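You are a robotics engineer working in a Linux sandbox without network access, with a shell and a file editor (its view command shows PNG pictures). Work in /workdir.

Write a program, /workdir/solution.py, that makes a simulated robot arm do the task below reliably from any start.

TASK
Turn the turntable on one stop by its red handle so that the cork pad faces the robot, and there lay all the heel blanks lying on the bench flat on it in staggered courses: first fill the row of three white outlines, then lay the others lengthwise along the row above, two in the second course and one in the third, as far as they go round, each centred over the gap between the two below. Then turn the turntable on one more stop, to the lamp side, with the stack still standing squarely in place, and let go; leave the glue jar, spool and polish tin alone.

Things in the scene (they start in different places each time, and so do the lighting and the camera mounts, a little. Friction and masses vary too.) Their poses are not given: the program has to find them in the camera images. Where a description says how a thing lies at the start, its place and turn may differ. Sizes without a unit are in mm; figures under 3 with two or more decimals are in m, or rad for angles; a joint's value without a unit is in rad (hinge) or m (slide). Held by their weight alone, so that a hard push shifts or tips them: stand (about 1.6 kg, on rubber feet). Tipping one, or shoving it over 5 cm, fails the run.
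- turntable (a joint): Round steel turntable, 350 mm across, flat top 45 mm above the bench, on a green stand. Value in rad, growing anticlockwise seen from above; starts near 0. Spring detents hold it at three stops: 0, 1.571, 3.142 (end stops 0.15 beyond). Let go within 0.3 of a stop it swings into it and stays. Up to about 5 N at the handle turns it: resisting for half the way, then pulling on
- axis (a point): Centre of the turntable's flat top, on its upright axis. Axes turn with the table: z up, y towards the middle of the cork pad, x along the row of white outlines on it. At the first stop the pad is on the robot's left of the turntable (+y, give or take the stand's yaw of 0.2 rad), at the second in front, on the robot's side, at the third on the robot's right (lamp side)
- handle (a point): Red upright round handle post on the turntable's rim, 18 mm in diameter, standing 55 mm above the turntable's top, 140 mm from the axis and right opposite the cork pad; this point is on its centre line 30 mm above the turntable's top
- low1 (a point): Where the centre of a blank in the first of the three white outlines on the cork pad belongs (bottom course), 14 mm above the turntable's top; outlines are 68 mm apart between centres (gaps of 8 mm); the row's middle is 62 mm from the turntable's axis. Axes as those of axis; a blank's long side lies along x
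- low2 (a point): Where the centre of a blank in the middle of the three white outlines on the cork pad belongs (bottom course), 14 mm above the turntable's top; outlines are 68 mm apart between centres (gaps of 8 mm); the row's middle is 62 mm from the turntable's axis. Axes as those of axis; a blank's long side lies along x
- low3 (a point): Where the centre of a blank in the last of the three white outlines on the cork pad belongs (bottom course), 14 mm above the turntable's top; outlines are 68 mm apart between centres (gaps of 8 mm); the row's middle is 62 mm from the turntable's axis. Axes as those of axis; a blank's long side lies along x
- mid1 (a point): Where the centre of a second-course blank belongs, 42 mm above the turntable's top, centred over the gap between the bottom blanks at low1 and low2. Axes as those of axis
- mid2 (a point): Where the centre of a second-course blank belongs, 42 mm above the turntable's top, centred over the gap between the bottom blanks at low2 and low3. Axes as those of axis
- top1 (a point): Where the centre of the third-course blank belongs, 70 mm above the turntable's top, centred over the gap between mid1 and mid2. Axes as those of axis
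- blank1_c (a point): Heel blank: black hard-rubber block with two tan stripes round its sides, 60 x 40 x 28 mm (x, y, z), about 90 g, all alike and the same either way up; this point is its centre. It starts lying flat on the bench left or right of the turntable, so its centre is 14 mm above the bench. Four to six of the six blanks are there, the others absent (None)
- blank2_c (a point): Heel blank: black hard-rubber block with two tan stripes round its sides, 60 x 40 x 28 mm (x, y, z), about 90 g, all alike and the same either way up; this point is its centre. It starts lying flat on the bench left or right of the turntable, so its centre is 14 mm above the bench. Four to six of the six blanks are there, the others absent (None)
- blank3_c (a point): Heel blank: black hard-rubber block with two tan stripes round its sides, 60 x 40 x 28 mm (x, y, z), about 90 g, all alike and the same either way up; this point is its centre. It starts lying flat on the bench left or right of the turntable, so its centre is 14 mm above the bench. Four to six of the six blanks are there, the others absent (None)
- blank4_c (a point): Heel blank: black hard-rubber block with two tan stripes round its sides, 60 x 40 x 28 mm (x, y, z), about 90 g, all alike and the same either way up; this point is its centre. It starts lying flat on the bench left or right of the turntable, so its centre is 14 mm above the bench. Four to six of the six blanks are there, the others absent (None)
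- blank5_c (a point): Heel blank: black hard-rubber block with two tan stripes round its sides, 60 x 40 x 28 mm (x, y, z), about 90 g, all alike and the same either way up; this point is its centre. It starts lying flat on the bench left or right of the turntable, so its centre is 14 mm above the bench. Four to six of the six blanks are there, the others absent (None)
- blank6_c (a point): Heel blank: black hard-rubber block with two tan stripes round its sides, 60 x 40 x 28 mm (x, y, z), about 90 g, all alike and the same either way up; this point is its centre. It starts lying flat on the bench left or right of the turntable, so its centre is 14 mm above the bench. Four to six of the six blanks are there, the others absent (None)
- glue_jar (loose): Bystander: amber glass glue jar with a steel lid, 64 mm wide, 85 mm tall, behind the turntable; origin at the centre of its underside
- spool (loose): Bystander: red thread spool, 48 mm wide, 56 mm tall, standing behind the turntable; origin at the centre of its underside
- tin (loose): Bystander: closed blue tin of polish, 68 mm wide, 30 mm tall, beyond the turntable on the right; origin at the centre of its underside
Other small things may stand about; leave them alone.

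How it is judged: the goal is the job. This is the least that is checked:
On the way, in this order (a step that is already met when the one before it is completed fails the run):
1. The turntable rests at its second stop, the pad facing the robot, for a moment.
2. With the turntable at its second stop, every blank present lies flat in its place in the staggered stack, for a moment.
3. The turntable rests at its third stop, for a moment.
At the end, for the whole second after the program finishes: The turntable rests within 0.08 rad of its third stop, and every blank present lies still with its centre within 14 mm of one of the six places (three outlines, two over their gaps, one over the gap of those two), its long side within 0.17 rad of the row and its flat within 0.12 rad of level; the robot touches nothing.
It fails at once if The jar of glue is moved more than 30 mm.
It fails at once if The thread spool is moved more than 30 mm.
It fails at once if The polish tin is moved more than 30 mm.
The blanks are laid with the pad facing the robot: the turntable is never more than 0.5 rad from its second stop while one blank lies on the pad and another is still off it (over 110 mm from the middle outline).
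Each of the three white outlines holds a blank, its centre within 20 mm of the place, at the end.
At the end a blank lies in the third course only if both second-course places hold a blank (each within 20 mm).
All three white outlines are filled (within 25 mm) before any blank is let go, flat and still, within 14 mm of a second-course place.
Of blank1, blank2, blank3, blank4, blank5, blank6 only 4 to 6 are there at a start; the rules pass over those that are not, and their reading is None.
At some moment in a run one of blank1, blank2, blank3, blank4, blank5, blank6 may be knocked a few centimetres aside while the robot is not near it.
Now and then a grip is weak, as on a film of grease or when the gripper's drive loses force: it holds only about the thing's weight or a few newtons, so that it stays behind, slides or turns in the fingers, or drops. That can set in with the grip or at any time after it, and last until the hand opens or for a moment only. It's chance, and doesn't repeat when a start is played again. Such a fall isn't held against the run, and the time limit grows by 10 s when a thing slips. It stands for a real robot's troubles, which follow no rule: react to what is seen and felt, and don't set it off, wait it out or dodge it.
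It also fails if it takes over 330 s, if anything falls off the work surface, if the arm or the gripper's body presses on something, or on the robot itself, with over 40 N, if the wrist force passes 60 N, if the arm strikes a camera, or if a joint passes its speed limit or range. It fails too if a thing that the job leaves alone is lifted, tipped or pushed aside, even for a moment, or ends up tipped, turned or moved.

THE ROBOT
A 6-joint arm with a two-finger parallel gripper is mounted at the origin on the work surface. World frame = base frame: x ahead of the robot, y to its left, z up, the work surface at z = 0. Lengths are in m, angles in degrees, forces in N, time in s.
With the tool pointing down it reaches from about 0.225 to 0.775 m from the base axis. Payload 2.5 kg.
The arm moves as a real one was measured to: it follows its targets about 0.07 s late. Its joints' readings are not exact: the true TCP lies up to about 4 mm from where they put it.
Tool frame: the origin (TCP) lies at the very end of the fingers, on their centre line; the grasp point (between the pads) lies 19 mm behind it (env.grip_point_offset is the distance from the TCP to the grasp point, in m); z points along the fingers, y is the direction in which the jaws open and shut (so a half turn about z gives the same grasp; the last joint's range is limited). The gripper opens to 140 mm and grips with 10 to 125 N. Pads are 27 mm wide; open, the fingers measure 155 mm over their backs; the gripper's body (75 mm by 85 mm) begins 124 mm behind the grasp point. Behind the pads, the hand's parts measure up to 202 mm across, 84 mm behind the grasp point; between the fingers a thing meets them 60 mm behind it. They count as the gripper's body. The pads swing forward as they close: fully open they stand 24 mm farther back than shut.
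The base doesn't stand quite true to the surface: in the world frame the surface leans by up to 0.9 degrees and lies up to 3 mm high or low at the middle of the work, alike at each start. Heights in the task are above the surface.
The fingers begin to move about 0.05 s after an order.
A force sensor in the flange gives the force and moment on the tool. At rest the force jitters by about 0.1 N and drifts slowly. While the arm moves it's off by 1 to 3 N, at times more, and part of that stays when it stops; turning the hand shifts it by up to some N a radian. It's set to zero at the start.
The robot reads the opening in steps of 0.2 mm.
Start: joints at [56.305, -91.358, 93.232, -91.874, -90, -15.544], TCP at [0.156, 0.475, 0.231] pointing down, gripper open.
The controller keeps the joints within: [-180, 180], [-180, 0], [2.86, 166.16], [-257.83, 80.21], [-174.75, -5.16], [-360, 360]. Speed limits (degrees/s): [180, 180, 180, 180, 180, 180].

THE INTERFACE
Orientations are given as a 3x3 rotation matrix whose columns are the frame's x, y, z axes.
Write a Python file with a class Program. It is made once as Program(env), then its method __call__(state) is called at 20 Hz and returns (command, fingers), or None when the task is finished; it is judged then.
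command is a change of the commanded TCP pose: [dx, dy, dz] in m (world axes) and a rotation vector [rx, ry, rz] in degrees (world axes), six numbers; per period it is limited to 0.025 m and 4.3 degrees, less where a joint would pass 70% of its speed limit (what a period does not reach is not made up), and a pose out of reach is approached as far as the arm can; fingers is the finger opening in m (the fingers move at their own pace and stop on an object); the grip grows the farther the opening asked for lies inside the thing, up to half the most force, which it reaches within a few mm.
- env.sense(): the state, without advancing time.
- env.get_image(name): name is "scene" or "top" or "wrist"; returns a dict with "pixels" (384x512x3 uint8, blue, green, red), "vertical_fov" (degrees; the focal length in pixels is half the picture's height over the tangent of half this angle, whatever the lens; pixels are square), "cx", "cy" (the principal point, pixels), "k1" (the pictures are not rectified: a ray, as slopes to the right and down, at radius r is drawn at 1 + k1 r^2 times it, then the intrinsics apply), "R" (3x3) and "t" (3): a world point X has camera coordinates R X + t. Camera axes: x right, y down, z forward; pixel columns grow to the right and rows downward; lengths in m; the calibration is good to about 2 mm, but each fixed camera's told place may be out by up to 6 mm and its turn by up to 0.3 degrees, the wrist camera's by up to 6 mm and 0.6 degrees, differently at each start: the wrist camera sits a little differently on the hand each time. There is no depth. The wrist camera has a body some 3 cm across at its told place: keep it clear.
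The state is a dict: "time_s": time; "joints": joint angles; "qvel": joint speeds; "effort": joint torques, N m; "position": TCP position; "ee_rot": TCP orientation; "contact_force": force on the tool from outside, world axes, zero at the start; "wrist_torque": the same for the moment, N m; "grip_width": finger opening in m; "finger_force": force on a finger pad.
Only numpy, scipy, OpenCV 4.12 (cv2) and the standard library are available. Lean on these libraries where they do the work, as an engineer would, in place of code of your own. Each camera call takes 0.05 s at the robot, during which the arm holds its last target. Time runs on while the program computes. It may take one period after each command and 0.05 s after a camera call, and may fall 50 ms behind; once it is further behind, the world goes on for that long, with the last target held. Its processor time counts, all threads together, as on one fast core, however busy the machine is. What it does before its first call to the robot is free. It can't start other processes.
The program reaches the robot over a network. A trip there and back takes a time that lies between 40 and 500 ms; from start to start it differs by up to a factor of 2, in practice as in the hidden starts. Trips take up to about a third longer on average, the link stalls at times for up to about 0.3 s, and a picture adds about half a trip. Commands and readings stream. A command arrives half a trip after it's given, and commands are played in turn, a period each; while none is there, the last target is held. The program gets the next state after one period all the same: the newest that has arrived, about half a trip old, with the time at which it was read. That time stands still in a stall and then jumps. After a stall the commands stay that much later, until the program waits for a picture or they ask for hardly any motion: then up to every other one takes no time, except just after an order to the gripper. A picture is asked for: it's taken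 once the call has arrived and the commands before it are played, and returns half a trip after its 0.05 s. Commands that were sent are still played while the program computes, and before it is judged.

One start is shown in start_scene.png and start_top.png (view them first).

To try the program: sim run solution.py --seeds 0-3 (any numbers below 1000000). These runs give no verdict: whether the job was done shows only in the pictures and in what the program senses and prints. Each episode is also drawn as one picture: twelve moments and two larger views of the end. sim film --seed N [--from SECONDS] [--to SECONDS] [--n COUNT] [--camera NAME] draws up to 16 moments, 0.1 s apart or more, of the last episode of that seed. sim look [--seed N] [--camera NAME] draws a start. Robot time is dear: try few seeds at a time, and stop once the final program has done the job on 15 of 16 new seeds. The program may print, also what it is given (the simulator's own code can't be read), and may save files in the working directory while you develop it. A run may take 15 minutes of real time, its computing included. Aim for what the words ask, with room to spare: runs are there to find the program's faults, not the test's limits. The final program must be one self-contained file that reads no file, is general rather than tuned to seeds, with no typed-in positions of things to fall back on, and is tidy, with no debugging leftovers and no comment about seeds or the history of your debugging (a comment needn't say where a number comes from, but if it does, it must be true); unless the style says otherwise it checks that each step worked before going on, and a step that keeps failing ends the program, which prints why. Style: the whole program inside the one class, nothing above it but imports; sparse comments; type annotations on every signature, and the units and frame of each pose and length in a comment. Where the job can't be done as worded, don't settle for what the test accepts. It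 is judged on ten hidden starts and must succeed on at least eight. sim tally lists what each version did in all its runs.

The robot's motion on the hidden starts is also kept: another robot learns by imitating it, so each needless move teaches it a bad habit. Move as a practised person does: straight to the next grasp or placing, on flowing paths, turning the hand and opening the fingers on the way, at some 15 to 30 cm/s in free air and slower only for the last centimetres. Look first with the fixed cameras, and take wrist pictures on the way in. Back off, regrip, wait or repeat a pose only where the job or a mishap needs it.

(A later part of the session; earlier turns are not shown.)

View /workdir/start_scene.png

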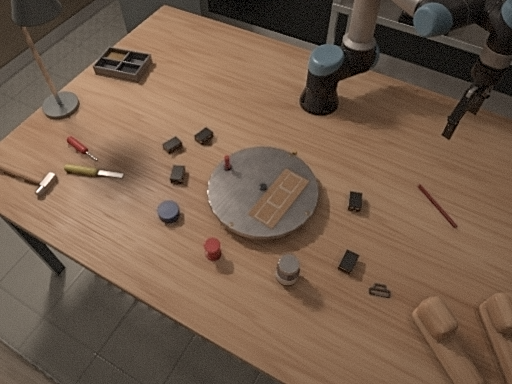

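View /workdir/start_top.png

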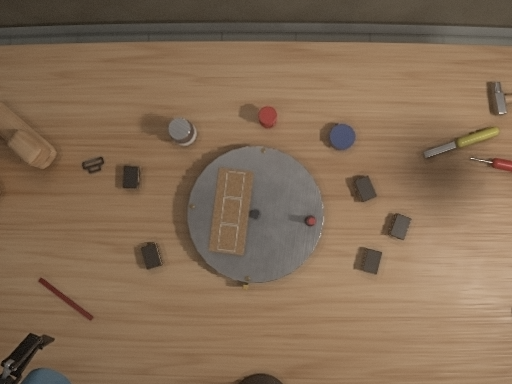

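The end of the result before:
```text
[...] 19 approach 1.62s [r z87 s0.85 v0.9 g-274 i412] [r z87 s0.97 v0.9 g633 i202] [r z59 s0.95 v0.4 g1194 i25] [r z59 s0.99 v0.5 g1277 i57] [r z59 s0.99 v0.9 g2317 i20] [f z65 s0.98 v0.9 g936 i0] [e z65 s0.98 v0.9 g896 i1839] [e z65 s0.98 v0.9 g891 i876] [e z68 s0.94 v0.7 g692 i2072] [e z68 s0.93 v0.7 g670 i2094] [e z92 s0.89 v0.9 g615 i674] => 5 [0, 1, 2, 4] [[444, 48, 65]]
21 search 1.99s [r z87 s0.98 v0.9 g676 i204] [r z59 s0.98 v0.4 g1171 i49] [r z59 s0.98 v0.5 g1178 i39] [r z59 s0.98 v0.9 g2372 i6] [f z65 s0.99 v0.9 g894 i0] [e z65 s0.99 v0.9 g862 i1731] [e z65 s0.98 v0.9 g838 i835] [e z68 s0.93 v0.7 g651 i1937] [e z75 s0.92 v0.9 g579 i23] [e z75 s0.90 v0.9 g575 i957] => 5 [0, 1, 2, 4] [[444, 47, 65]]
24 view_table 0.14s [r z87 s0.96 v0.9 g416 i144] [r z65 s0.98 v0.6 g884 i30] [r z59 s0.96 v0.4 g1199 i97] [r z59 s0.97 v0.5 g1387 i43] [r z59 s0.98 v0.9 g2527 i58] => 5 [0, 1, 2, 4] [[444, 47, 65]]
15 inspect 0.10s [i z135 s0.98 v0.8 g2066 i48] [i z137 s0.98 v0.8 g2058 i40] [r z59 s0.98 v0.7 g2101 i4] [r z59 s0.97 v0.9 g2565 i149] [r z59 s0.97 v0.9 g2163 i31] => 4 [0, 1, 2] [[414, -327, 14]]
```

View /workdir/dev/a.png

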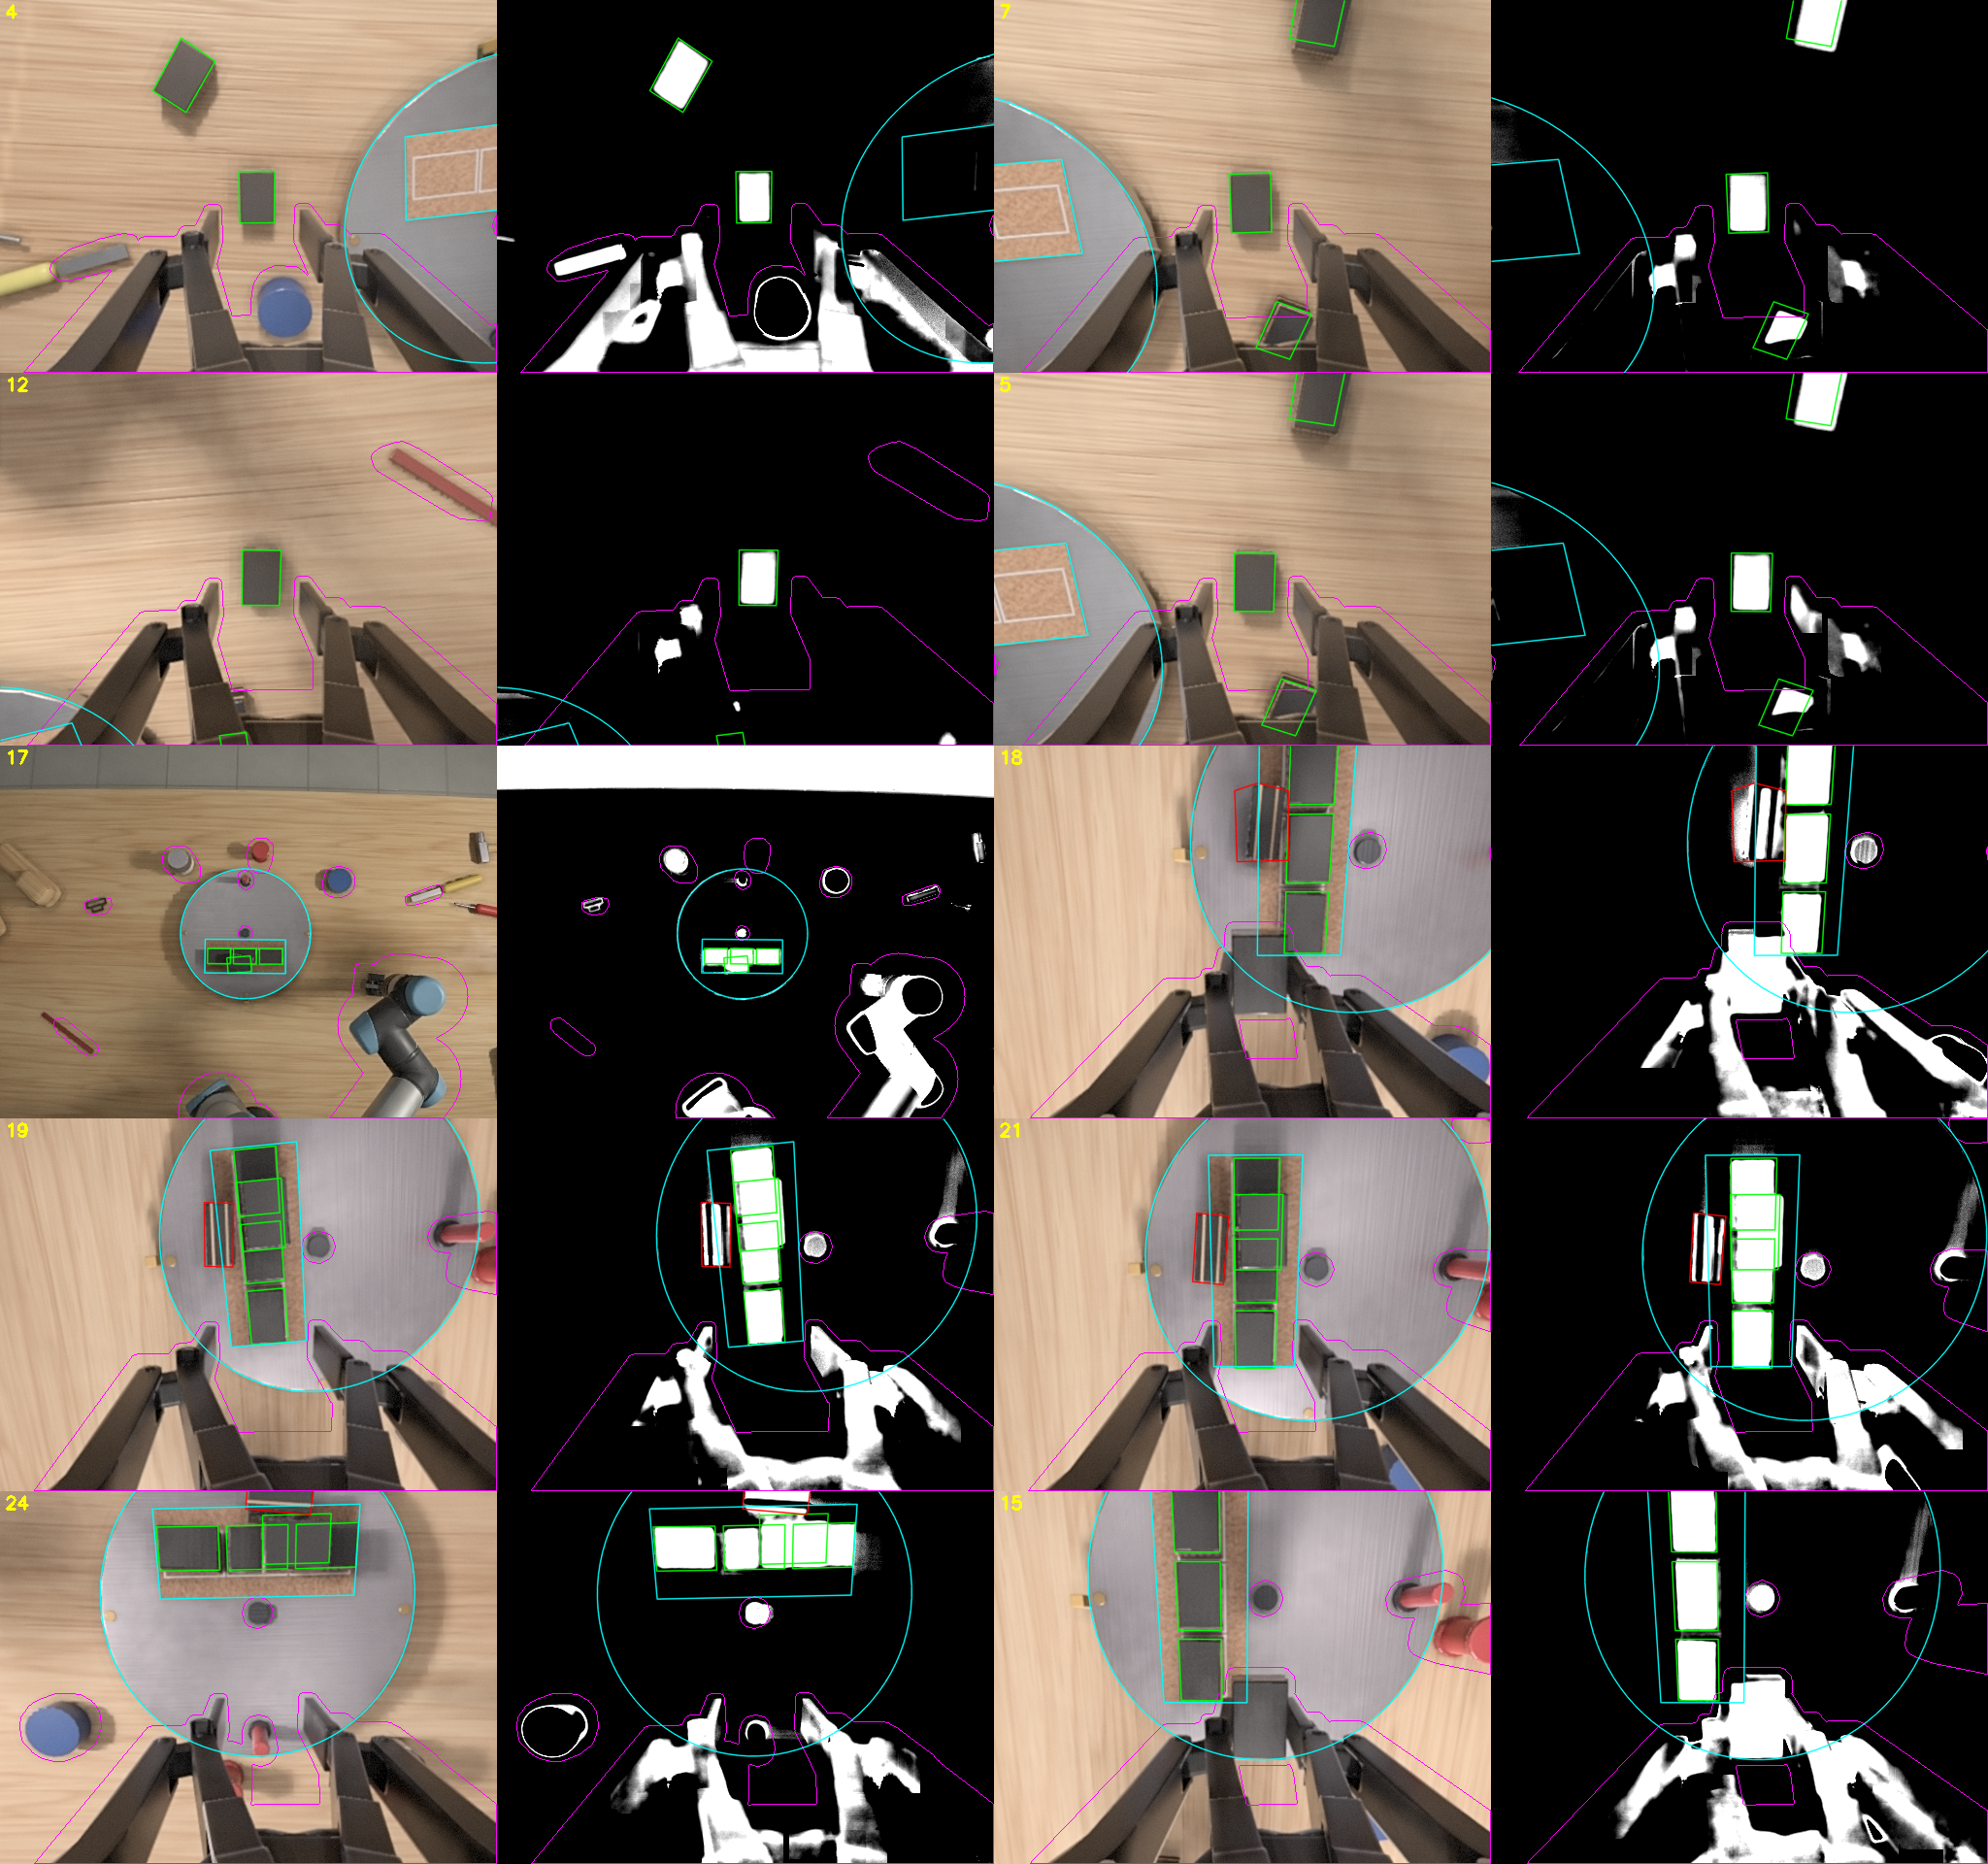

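```bash
cd /workdir; PYTHONPATH=dev python3 - <<'E'
from ed import edit
edit([
("if view.name == \"wrist\" and not any(fit.gain > 1200e-6 * len(views) for fit in fits):","if view.name == \"wrist\" and not any(fit.gain > 800e-6 * len(views) and fit.score > 0.85 for fit in fits):"),
(("        return any(abs(self.corners(b.pose)[:, 2].max() - support)","    def find_bystanders"),'''        tops = [self.top(b.pose)[:, :2] for b in self.blanks if abs(self.corners(b.pose)[:, 2].max() - support) < 0.005
                and np.linalg.norm(b.pose[:2, 3] - pose[:2, 3]) < 0.06 + slack]
        return bool(tops) and self.outside(np.vstack(tops), pose[None, :2, 3])[0] < 0.002 + slack

'''),
('"""How many pixels outside the vertices\' convex hull each pixel lies; negative inside."""','"""How far outside the vertices\' convex hull each point of a plane lies; negative inside."""'),
("def outside(vertices: np.ndarray, pixels: np.ndarray)","def outside(vertices: np.ndarray, points: np.ndarray)"),
("(normals @ pixels.T -","(normals @ points.T -"),
])
edit([("    def refresh(s,views,*a):","    def refresh(s,views,*a):")],'dev/rec.py')
E
cat > dev/mis.py <<'E'
import sys; sys.path.insert(0,'/workdir/dev')
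import rec, numpy as np
class Program(rec.Program):
    PUSH={}; DROP={}
    def __init__(s,env):
        super().__init__(env); s.picks=0; s.dropat=None; s.PUSH=dict(s.PUSH)
    def pick(s,plan):
        h=yield from super().pick(plan); s.picks+=1
        if s.picks in s.DROP: s.dropat=s.state['time_s']+s.DROP[s.picks]
        return h
    def lay(s,held):
        r=yield from super().lay(held); n=len(s.filled())
        if n in s.PUSH:
            slot,ang,dist,v=s.PUSH.pop(n); c=s.slot_pose(slot)[:3,3]; a=s.table[2]+np.radians(ang); d=np.array([np.cos(a),np.sin(a)])
            half=.02 if ang%180==0 else .03; yaw=s.nearest_yaw(a+np.pi/2); p=c[:2]-d*(half+.014); z=c[2]-.006
            yield from s.travel(p,yaw,0.0,.15); yield from s.move([(np.r_[p,z,yaw,0,0],.2)])
            q=p+d*(dist+.007); yield from s.move([(np.r_[q,z,yaw,0,0],v)]); yield from s.move([(np.r_[p,z,yaw,0,0],.2)]); yield from s.move([(np.r_[p,.16,yaw,0,0],.25)])
            s.recent=[]; print('%.1f ** pushed'%s.state['time_s'],slot,ang)
        return r
    def __call__(s,st):
        r=super().__call__(st)
        if r is not None and s.dropat and st['time_s']>s.dropat:
            if st['time_s']>s.dropat+.25: s.dropat=None; print('%.1f ** dropped'%st['time_s'],s.posture[:3]*1e3)
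            return r[0],r[1]+.004
        return r
E
mk(){ printf "import sys; sys.path.insert(0,'/workdir/dev')\nimport mis\nclass Program(mis.Program):\n    PUSH=$2; DROP=$3; CAP=150\n" > dev/m$1.py; }
mk A "{4:(3,0,.024,.1)}" "{2:1.3}"; mk B "{5:(0,0,.035,.3),6:(5,90,.028,.2)}" "{}"; mk C "{5:(4,180,.035,.3)}" "{1:0.9,3:2.5}"
(sim run dev/mA.py --seeds 1; sim run dev/mB.py --seeds 4; sim run dev/mC.py --seeds 10) 2>&1
```

```text
seed 1: ran (100.17 s, 5.17 s of it while the program computed)
  peaks (forces smoothed over 0.04 s; joint_speed as a share of its limit): {'wrist_N': 10.68, 'joint_speed': 0.58}
  printed:
    /workdir/dev/run_8891.pkl
    19.0 ** dropped [ 494.2 -116.3  129.5]
    19.4 held [0. 0. 0.] dz -109.1 score 0.12 table [-0.   0.2 -2.8]
    The blank slipped out of the fingers.
    19.4 search 4 5
    22.4 #14 search [] -> [([450, -222, 14], True)] [0]
    The blank slipped out of the fingers.
    33.6 search 4 5
    34.2 #20 search [] -> [([443, -221, 14], True)] [0, 2]
    The blank slipped out of the fingers.
    36.6 search 4 5
    37.2 #23 search [] -> [([443, -221, 14], True)] [0, 2]
    46.2 #28 pick [[539, -79, 59]] -> [([529, -64, 59], True)] [1, 2]
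    The stack needs mending first.
    45.0 pick [643.4 308.5   6. ] ax 1 margin 11.0 slot 3 corr [6.3 3.9] sure True F 0.0
    51.1 #31 inspect [[528, -12, 59]] -> [([524, -4, 59], True)] [2]
    64.3 ** pushed 3 0
    67.7 #37 pick [[533, -46, 87]] -> [([499, -51, 69], False)] [0, 1, 2]
    70.5 #38 inspect [[499, -51, 69]] -> [([487, -52, 65], False)] [0, 1, 2]
    75.0 #39 approach [[487, -52, 65]] -> [([486, -52, 65], False)] [0, 1, 2, 4]
    75.0 pick [486.4 -52.2  51. ] ax 0 margin 10.9 slot None corr [-0.1 -0.3] sure False F 16.8
    Putting the blank on the bench to take it afresh.
    83.8 search 4 5
    84.4 #41 search [] -> [([462, -281, 14], True)] [0, 1, 2, 4]
    Done: 5 blanks stacked and the turntable at its third stop.
    fix [  2.8   4.6  -1.4 -19.1] top [  6.4 -10.7   0. ]
seed 1 drawn, picture: /workdir/pics/film_25_1.png
1 run
seed 4: stopped at 92.32 s: the arm or the gripper's body pressed on something with over 40 N (92.32 s, 15.9 s of it while the program computed)
  peaks (forces smoothed over 0.04 s; joint_speed as a share of its limit): {'wrist_N': 56.72, 'joint_speed': 0.64}
  printed:
    /workdir/dev/run_194.pkl
    47.0 ** pushed 0 0
    49.1 #19 approach [[458, 109, 59]] -> [([465, 170, 75], False)] [0, 1]
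    51.3 #20 approach [[433, -24, 59], [440, 9, 87], [452, 76, 87], [465, 170, 75]] -> [([457, 111, 87], True), ([425, 23, 97], False)] [1]
    51.3 search 4 6
    55.4 #24 search [] -> [([32, -35, 24], False), ([93, 20, 30], False)] [1]
    59.2 #25 approach [[446, 43, 59], [457, 111, 87]] -> [([450, 66, 59], True), ([460, 127, 75], False)] []
    60.7 #26 approach [[451, 66, 59], [426, 23, 97], [461, 127, 75]] -> [([460, 81, 59], False), ([422, 9, 59], False), ([449, 109, 93], False)] []
    66.8 #27 approach [[458, 82, 59], [421, 9, 59], [448, 109, 93]] -> [([459, 109, 59], False), ([412, 8, 59], False), ([445, 51, 59], False)] [1, 2]
    66.8 pick [411.8   7.5  51. ] ax 1 margin 15.0 slot 0 corr [-10.2  -1.2] sure False F 26.4
    Putting the blank on the bench to take it afresh.
    78.4 #29 approach [[380, -180, 16]] -> [([367, -206, 14], True)] [1, 2]
seed 4 drawn, picture: /workdir/pics/film_26_4.png
1 run
seed 10: ran (96.42 s, 4.39 s of it while the program computed)
  peaks (forces smoothed over 0.04 s; joint_speed as a share of its limit): {'wrist_N': 11.02, 'joint_speed': 0.56}
  printed:
    /workdir/dev/run_31946.pkl
    12.1 ** dropped [ 550.3 -193.6  110.7]
    The blank slipped out of the fingers.
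    12.5 search 4 5
    13.2 #6 search [] -> [([556, -226, 14], True)] []
    14.4 pick [ 562.9 -231.     6. ] ax 1 margin 6.0 slot 0 corr [ 0.2 -0.2] sure True F 15.4
    22.3 #11 pick [[346, 303, 14]] -> [([380, 300, 14], True)] [0]
    25.1 ** dropped [498.3 -16.6  96.8]
    The blank slipped out of the fingers.
    25.3 search 4 5
    27.4 #15 search [] -> [([580, -57, 59], False)] [0]
    28.8 #16 approach [[579, -57, 59]] -> [([579, -56, 59], False)] [0]
    The blank has slid 8 mm in the fingers.
    60.9 ** pushed 4 180
    62.7 #28 view_table [[502, 25, 87]] -> [([555, 14, 65], False)] [0, 1, 2, 3]
    64.8 #29 approach [[555, 14, 65]] -> [([556, 15, 65], False)] [0, 1, 2, 3]
    64.8 pick [555.5  15.2  51. ] ax 2 margin 5.1 slot None corr [0.1 1.4] sure False F 26.0
    Putting the blank on the bench to take it afresh.
    73.1 #31 approach [[440, 200, 22]] -> [([439, 196, 20], False)] [0, 1, 2, 3]
    73.1 pick [439.1 196.    6. ] ax 0 margin 15.0 slot None corr [-0.9 -4. ] sure False F 3.5
    Putting the blank on the bench to take it afresh.
    81.5 search 4 5
    82.1 #33 search [] -> [([403, 259, 14], True)] [0, 1, 2, 3]
    Done: 5 blanks stacked and the turntable at its third stop.
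    fix [  3.2   5.   -5.3 -18.7] top [-1.2 -5.4  0. ]
seed 10 drawn, picture: /workdir/pics/film_27_10.png
1 run
```

```bash
cd /workdir; python3 dev/show.py 194 "[18,19,20,21,22,23,24,25,26,27,29,30]" 1 e >/dev/null; cp dev/a.png dev/b.png; python3 dev/show.py 8891 "range(9,40)" | cut -c1-330 ; python3 dev/show.py 8891 "[12,13,14,17,20,21,26,27,28,29,30,31,32,33,34,35]" >/dev/null; python3 dev/sp.py 8891 18 62; cp dev/b.png dev/c.png;  python3 dev/show.py 8891 "[11,12,13,14,16,17,19,20,26,27,28,29,30,31,32,33]" >/dev/null; cp dev/a.png dev/d.png; python3 dev/show.py 194 "[18,19,20,21,22,23,24,25,26,27,29,30]" 1 e >/dev/null
```

View /workdir/dev/a.png

View /workdir/dev/d.png

View /workdir/dev/c.png

```text
9 wrist inspect [i z28 s0.12 v0.5 d116.5 g-870 i1683] [r z59 s0.97 v0.5 d2.0 g1046 i43]
10 wrist search [r z59 s0.97 v0.9 d1.5 g2057 i30] [e z59 s0.04 v0.9 d0.0 g-2535 i13] [e z65 s0.04 v0.9 d0.5 g-1808 i13] [e z74 s0.05 v0.9 d0.1 g-1310 i4] [e z68 s0.03 v1.0 d0.3 g-2950 i5] [e z68 s0.04 v1.0 d0.3 g-2783 i177] [e z59 s0.04 v0.3 d30.3 g-839 i1842] [e z65 s0.05 v0.3 d28.9 g-628 i1325] [e z74 s0.05 v0.4 d17.9 g-686 i6
11 top search [r z14 s0.98 v1.0 d6.3 g2342 i316] [r z14 s0.97 v1.0 d6.6 g2242 i391] [r z14 s0.98 v1.0 d6.4 g2165 i381]
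12 scene search [e z14 s0.28 v1.0 d0.6 g-1184 i6] [e z58 s0.26 v1.0 d0.8 g-1226 i7] [e z20 s0.62 v1.0 d0.9 g-171 i105] [e z64 s0.59 v1.0 d0.9 g-228 i92] [e z30 s0.60 v1.0 d2.8 g-52 i201] [e z74 s0.59 v1.0 d1.7 g-95 i193] [e z23 s0.38 v1.0 d3.4 g-1163 i227] [e z68 s0.36 v1.0 d4.0 g-1204 i248] [e z23 s0.42 v1.0 d3.2 g-1180 i133] [
13 wrist search [r z59 s0.98 v0.3 d2.6 g674 i46] [r z14 s0.98 v0.6 d6.9 g1780 i460] [e z59 s0.07 v0.9 d3.4 g-3439 i313] [e z65 s0.10 v0.9 d0.2 g-2671 i83] [e z74 s0.08 v0.9 d1.0 g-2010 i38] [e z68 s0.10 v1.0 d1.0 g-4613 i246] [e z68 s0.11 v1.0 d0.1 g-4462 i442] [e z59 s0.08 v1.0 d0.4 g-6167 i737] [e z65 s0.10 v1.0 d0.1 g-4061 i7
14 top search [r z59 s0.98 v1.0 d3.1 g2332 i129] [r z14 s0.99 v1.0 d5.3 g2316 i228] [r z14 s0.97 v1.0 d5.8 g2224 i294] [r z14 s0.98 v1.0 d5.6 g2159 i276] [e z14 s0.97 v1.0 d0.6 g2225 i117] [e z20 s0.88 v1.0 d2.1 g2059 i91] [e z30 s0.58 v1.0 d3.2 g1614 i310] [e z23 s0.97 v1.0 d3.0 g2167 i144] [e z23 s0.98 v1.0 d3.1 g2215 i164] [e
15 wrist approach [r z14 s0.98 v0.7 d6.9 g1875 i500] [r z14 s0.95 v0.9 d6.7 g1884 i569]
16 top pick [r z59 s0.98 v1.0 d2.5 g2350 i83] [r z14 s0.98 v1.0 d5.9 g2186 i212] [r z14 s0.97 v1.0 d0.9 g2251 i7]
17 wrist inspect [i z132 s0.98 v0.8 d5.6 g1935 i39] [i z137 s0.97 v0.8 d0.8 g1902 i7] [r z59 s0.99 v0.8 d3.1 g2320 i207]
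18 wrist approach [r z14 s0.92 v0.9 d2.8 g1779 i91]
19 top pick [r z59 s0.98 v1.0 d2.7 g2301 i102] [r z59 s0.97 v1.0 d0.5 g2448 i3] [r z14 s0.98 v1.0 d7.0 g2286 i405] [r z14 s0.97 v1.0 d6.4 g2161 i373]
20 wrist search [e z14 s0.92 v0.9 d0.7 g1790 i127] [e z20 s0.84 v0.9 d1.0 g1615 i51] [e z29 s0.73 v0.9 d3.6 g1441 i355] [e z23 s0.80 v0.9 d3.1 g1276 i92] [e z23 s0.81 v0.9 d3.4 g1313 i110] [f z14 s0.93 v0.9 d0.3 g1797 i2]
21 wrist approach [r z14 s0.93 v0.9 d0.2 g1797 i6]
22 top pick [r z59 s0.98 v1.0 d2.6 g2300 i94] [r z59 s0.96 v1.0 d0.6 g2458 i3] [r z14 s0.98 v1.0 d6.8 g2288 i391] [r z14 s0.97 v1.0 d6.5 g2159 i385]
23 wrist search [e z14 s0.91 v0.9 d0.9 g1738 i112] [e z19 s0.84 v0.9 d0.8 g1585 i39] [e z29 s0.76 v0.9 d4.3 g1445 i367] [e z23 s0.78 v0.9 d3.5 g1195 i96] [e z23 s0.79 v0.9 d3.7 g1199 i121] [e z59 s0.41 v0.2 d17.9 g-298 i647] [e z19 s0.57 v0.3 d8.7 g-234 i168] [e z65 s0.54 v0.4 d8.2 g-287 i232] [e z29 s0.58 v0.3 d7.5 g-128 i121] 
24 wrist approach [r z14 s0.92 v0.9 d0.5 g1811 i10]
25 top pick [r z59 s0.98 v1.0 d2.7 g2306 i103] [r z59 s0.96 v1.0 d0.7 g2461 i5] [r z14 s0.98 v1.0 d6.9 g2276 i401] [r z14 s0.97 v1.0 d6.3 g2150 i367]
26 wrist inspect [i z129 s0.98 v0.8 d8.3 g1846 i50] [i z137 s0.95 v0.8 d0.6 g1795 i2] [r z59 s0.97 v0.8 d1.2 g1932 i20] [r z59 s0.98 v0.7 d2.2 g2247 i117]
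27 wrist approach [r z14 s0.94 v0.9 d7.4 g1795 i727]
28 top pick [r z59 s0.97 v0.8 d17.5 g1876 i1070] [r z59 s0.99 v0.9 d6.6 g2127 i92] [r z59 s0.98 v1.0 d7.5 g2294 i180] [r z14 s0.99 v1.0 d6.2 g2360 i326]
29 wrist approach [r z59 s0.95 v0.8 d2.2 g1645 i128] [r z59 s0.94 v0.9 d0.7 g2607 i11] [r z59 s0.98 v0.9 d6.8 g2260 i313]
30 top pick [r z59 s0.97 v0.4 d3.9 g1011 i48] [r z14 s0.98 v1.0 d6.2 g2338 i301] [r z14 s0.98 v1.0 d1.0 g2159 i8]
31 wrist inspect [i z136 s0.96 v0.8 d2.3 g1871 i15] [i z137 s0.96 v0.8 d1.2 g1867 i12] [r z59 s0.95 v0.8 d2.6 g2347 i118] [r z59 s0.98 v0.9 d8.1 g2348 i614]
32 wrist approach [r z59 s0.99 v0.9 d1.2 g2491 i33] [r z59 s0.98 v0.9 d1.9 g2191 i80] [r z59 s0.99 v0.9 d2.2 g2110 i102]
33 wrist approach [r z14 s0.93 v0.9 d0.3 g1797 i1]
34 top pick [r z59 s0.98 v0.8 d1.3 g1967 i2] [r z59 s0.98 v1.0 d1.1 g2367 i18] [r z59 s0.97 v1.0 d3.2 g2404 i125] [r z14 s0.99 v1.0 d5.4 g2353 i245]
35 wrist inspect [i z131 s0.98 v0.8 d7.0 g1952 i49] [i z137 s0.96 v0.8 d0.6 g1905 i4] [r z59 s1.00 v0.8 d0.9 g2109 i17] [r z59 s0.99 v0.9 d1.6 g2395 i65] [r z59 s0.99 v0.7 d3.5 g2201 i214]
36 wrist approach [r z14 s0.95 v0.9 d7.6 g1862 i727]
37 top pick [r z87 s0.94 v1.0 d5.1 g315 i106] [r z59 s0.97 v1.0 d2.0 g2408 i26] [r z59 s0.97 v0.7 d3.3 g1518 i21] [r z59 s0.96 v0.5 d3.7 g1166 i83] [e z58 s0.75 v0.7 d13.8 g561 i642] [e z86 s0.80 v1.0 d14.0 g505 i619] [e z115 s0.80 v1.0 d14.2 g450 i596] [e z64 s0.96 v1.0 d1.5 g974 i659] [e z92 s0.96 v1.0 d1.3 g930 i630] [e z121 
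38 wrist inspect [i z128 s0.99 v0.8 d9.3 g1887 i73] [i z137 s0.96 v0.8 d0.3 g1812 i1] [r z68 s0.71 v1.0 d4.7 g456 i220] [r z59 s0.99 v0.9 d2.7 g2223 i139] [r z59 s0.98 v0.9 d1.7 g2432 i89] [r z59 s0.99 v0.8 d2.2 g2211 i73] [e z59 s0.60 v1.0 d6.1 g572 i1208] [e z86 s0.57 v1.0 d4.2 g47 i827] [e z65 s0.98 v1.0 d4.5 g2304 i2073] [e 
39 wrist approach [r z87 s0.95 v0.4 d1.9 g688 i23] [r z65 s0.97 v0.9 d0.5 g718 i6] [r z59 s0.94 v0.4 d2.5 g815 i68] [r z59 s0.95 v0.6 d1.7 g1424 i38] [e z59 s0.49 v0.9 d0.1 g-403 i477] [e z65 s0.97 v0.9 d1.5 g726 i911] [e z74 s0.88 v0.9 d1.7 g542 i34] [e z68 s0.75 v0.9 d6.6 g75 i541] [e z68 s0.79 v0.9 d7.0 g209 i687] [e z86 s0.4
cpu>60ms [(0.0, 0.21), (9.2, 0.09), (10.5, 0.09), (12.6, 0.08), (16.0, 0.07), (17.3, 0.09), (19.2, 0.08), (20.0, 0.67), (21.9, 1.64), (24.6, 0.18), (25.7, 0.09), (28.0, 0.09), (31.7, 0.1), (32.8, 0.09), (34.1, 0.16), (34.8, 0.07), (35.9, 0.06), (37.1, 0.63), (37.9, 0.06), (39.0, 0.1), (41.1, 0.08), (44.9, 0.08), (46.1, 0.12), (48.7, 0.08), (49.8, 0.09), (51.0, 0.13), (53.6, 0.11), (55.5, 0.06), (56.6, 0.1), (59.2, 0.13), (66.3, 0.07), (67.5, 0.87), (70.3, 1.5), (74.8, 0.74), (78.1, 0.07), (84.2, 0.24), (87.2, 0.1), (90.5, 0.15), (94.0, 0.11), (98.6, 0.09)]
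```

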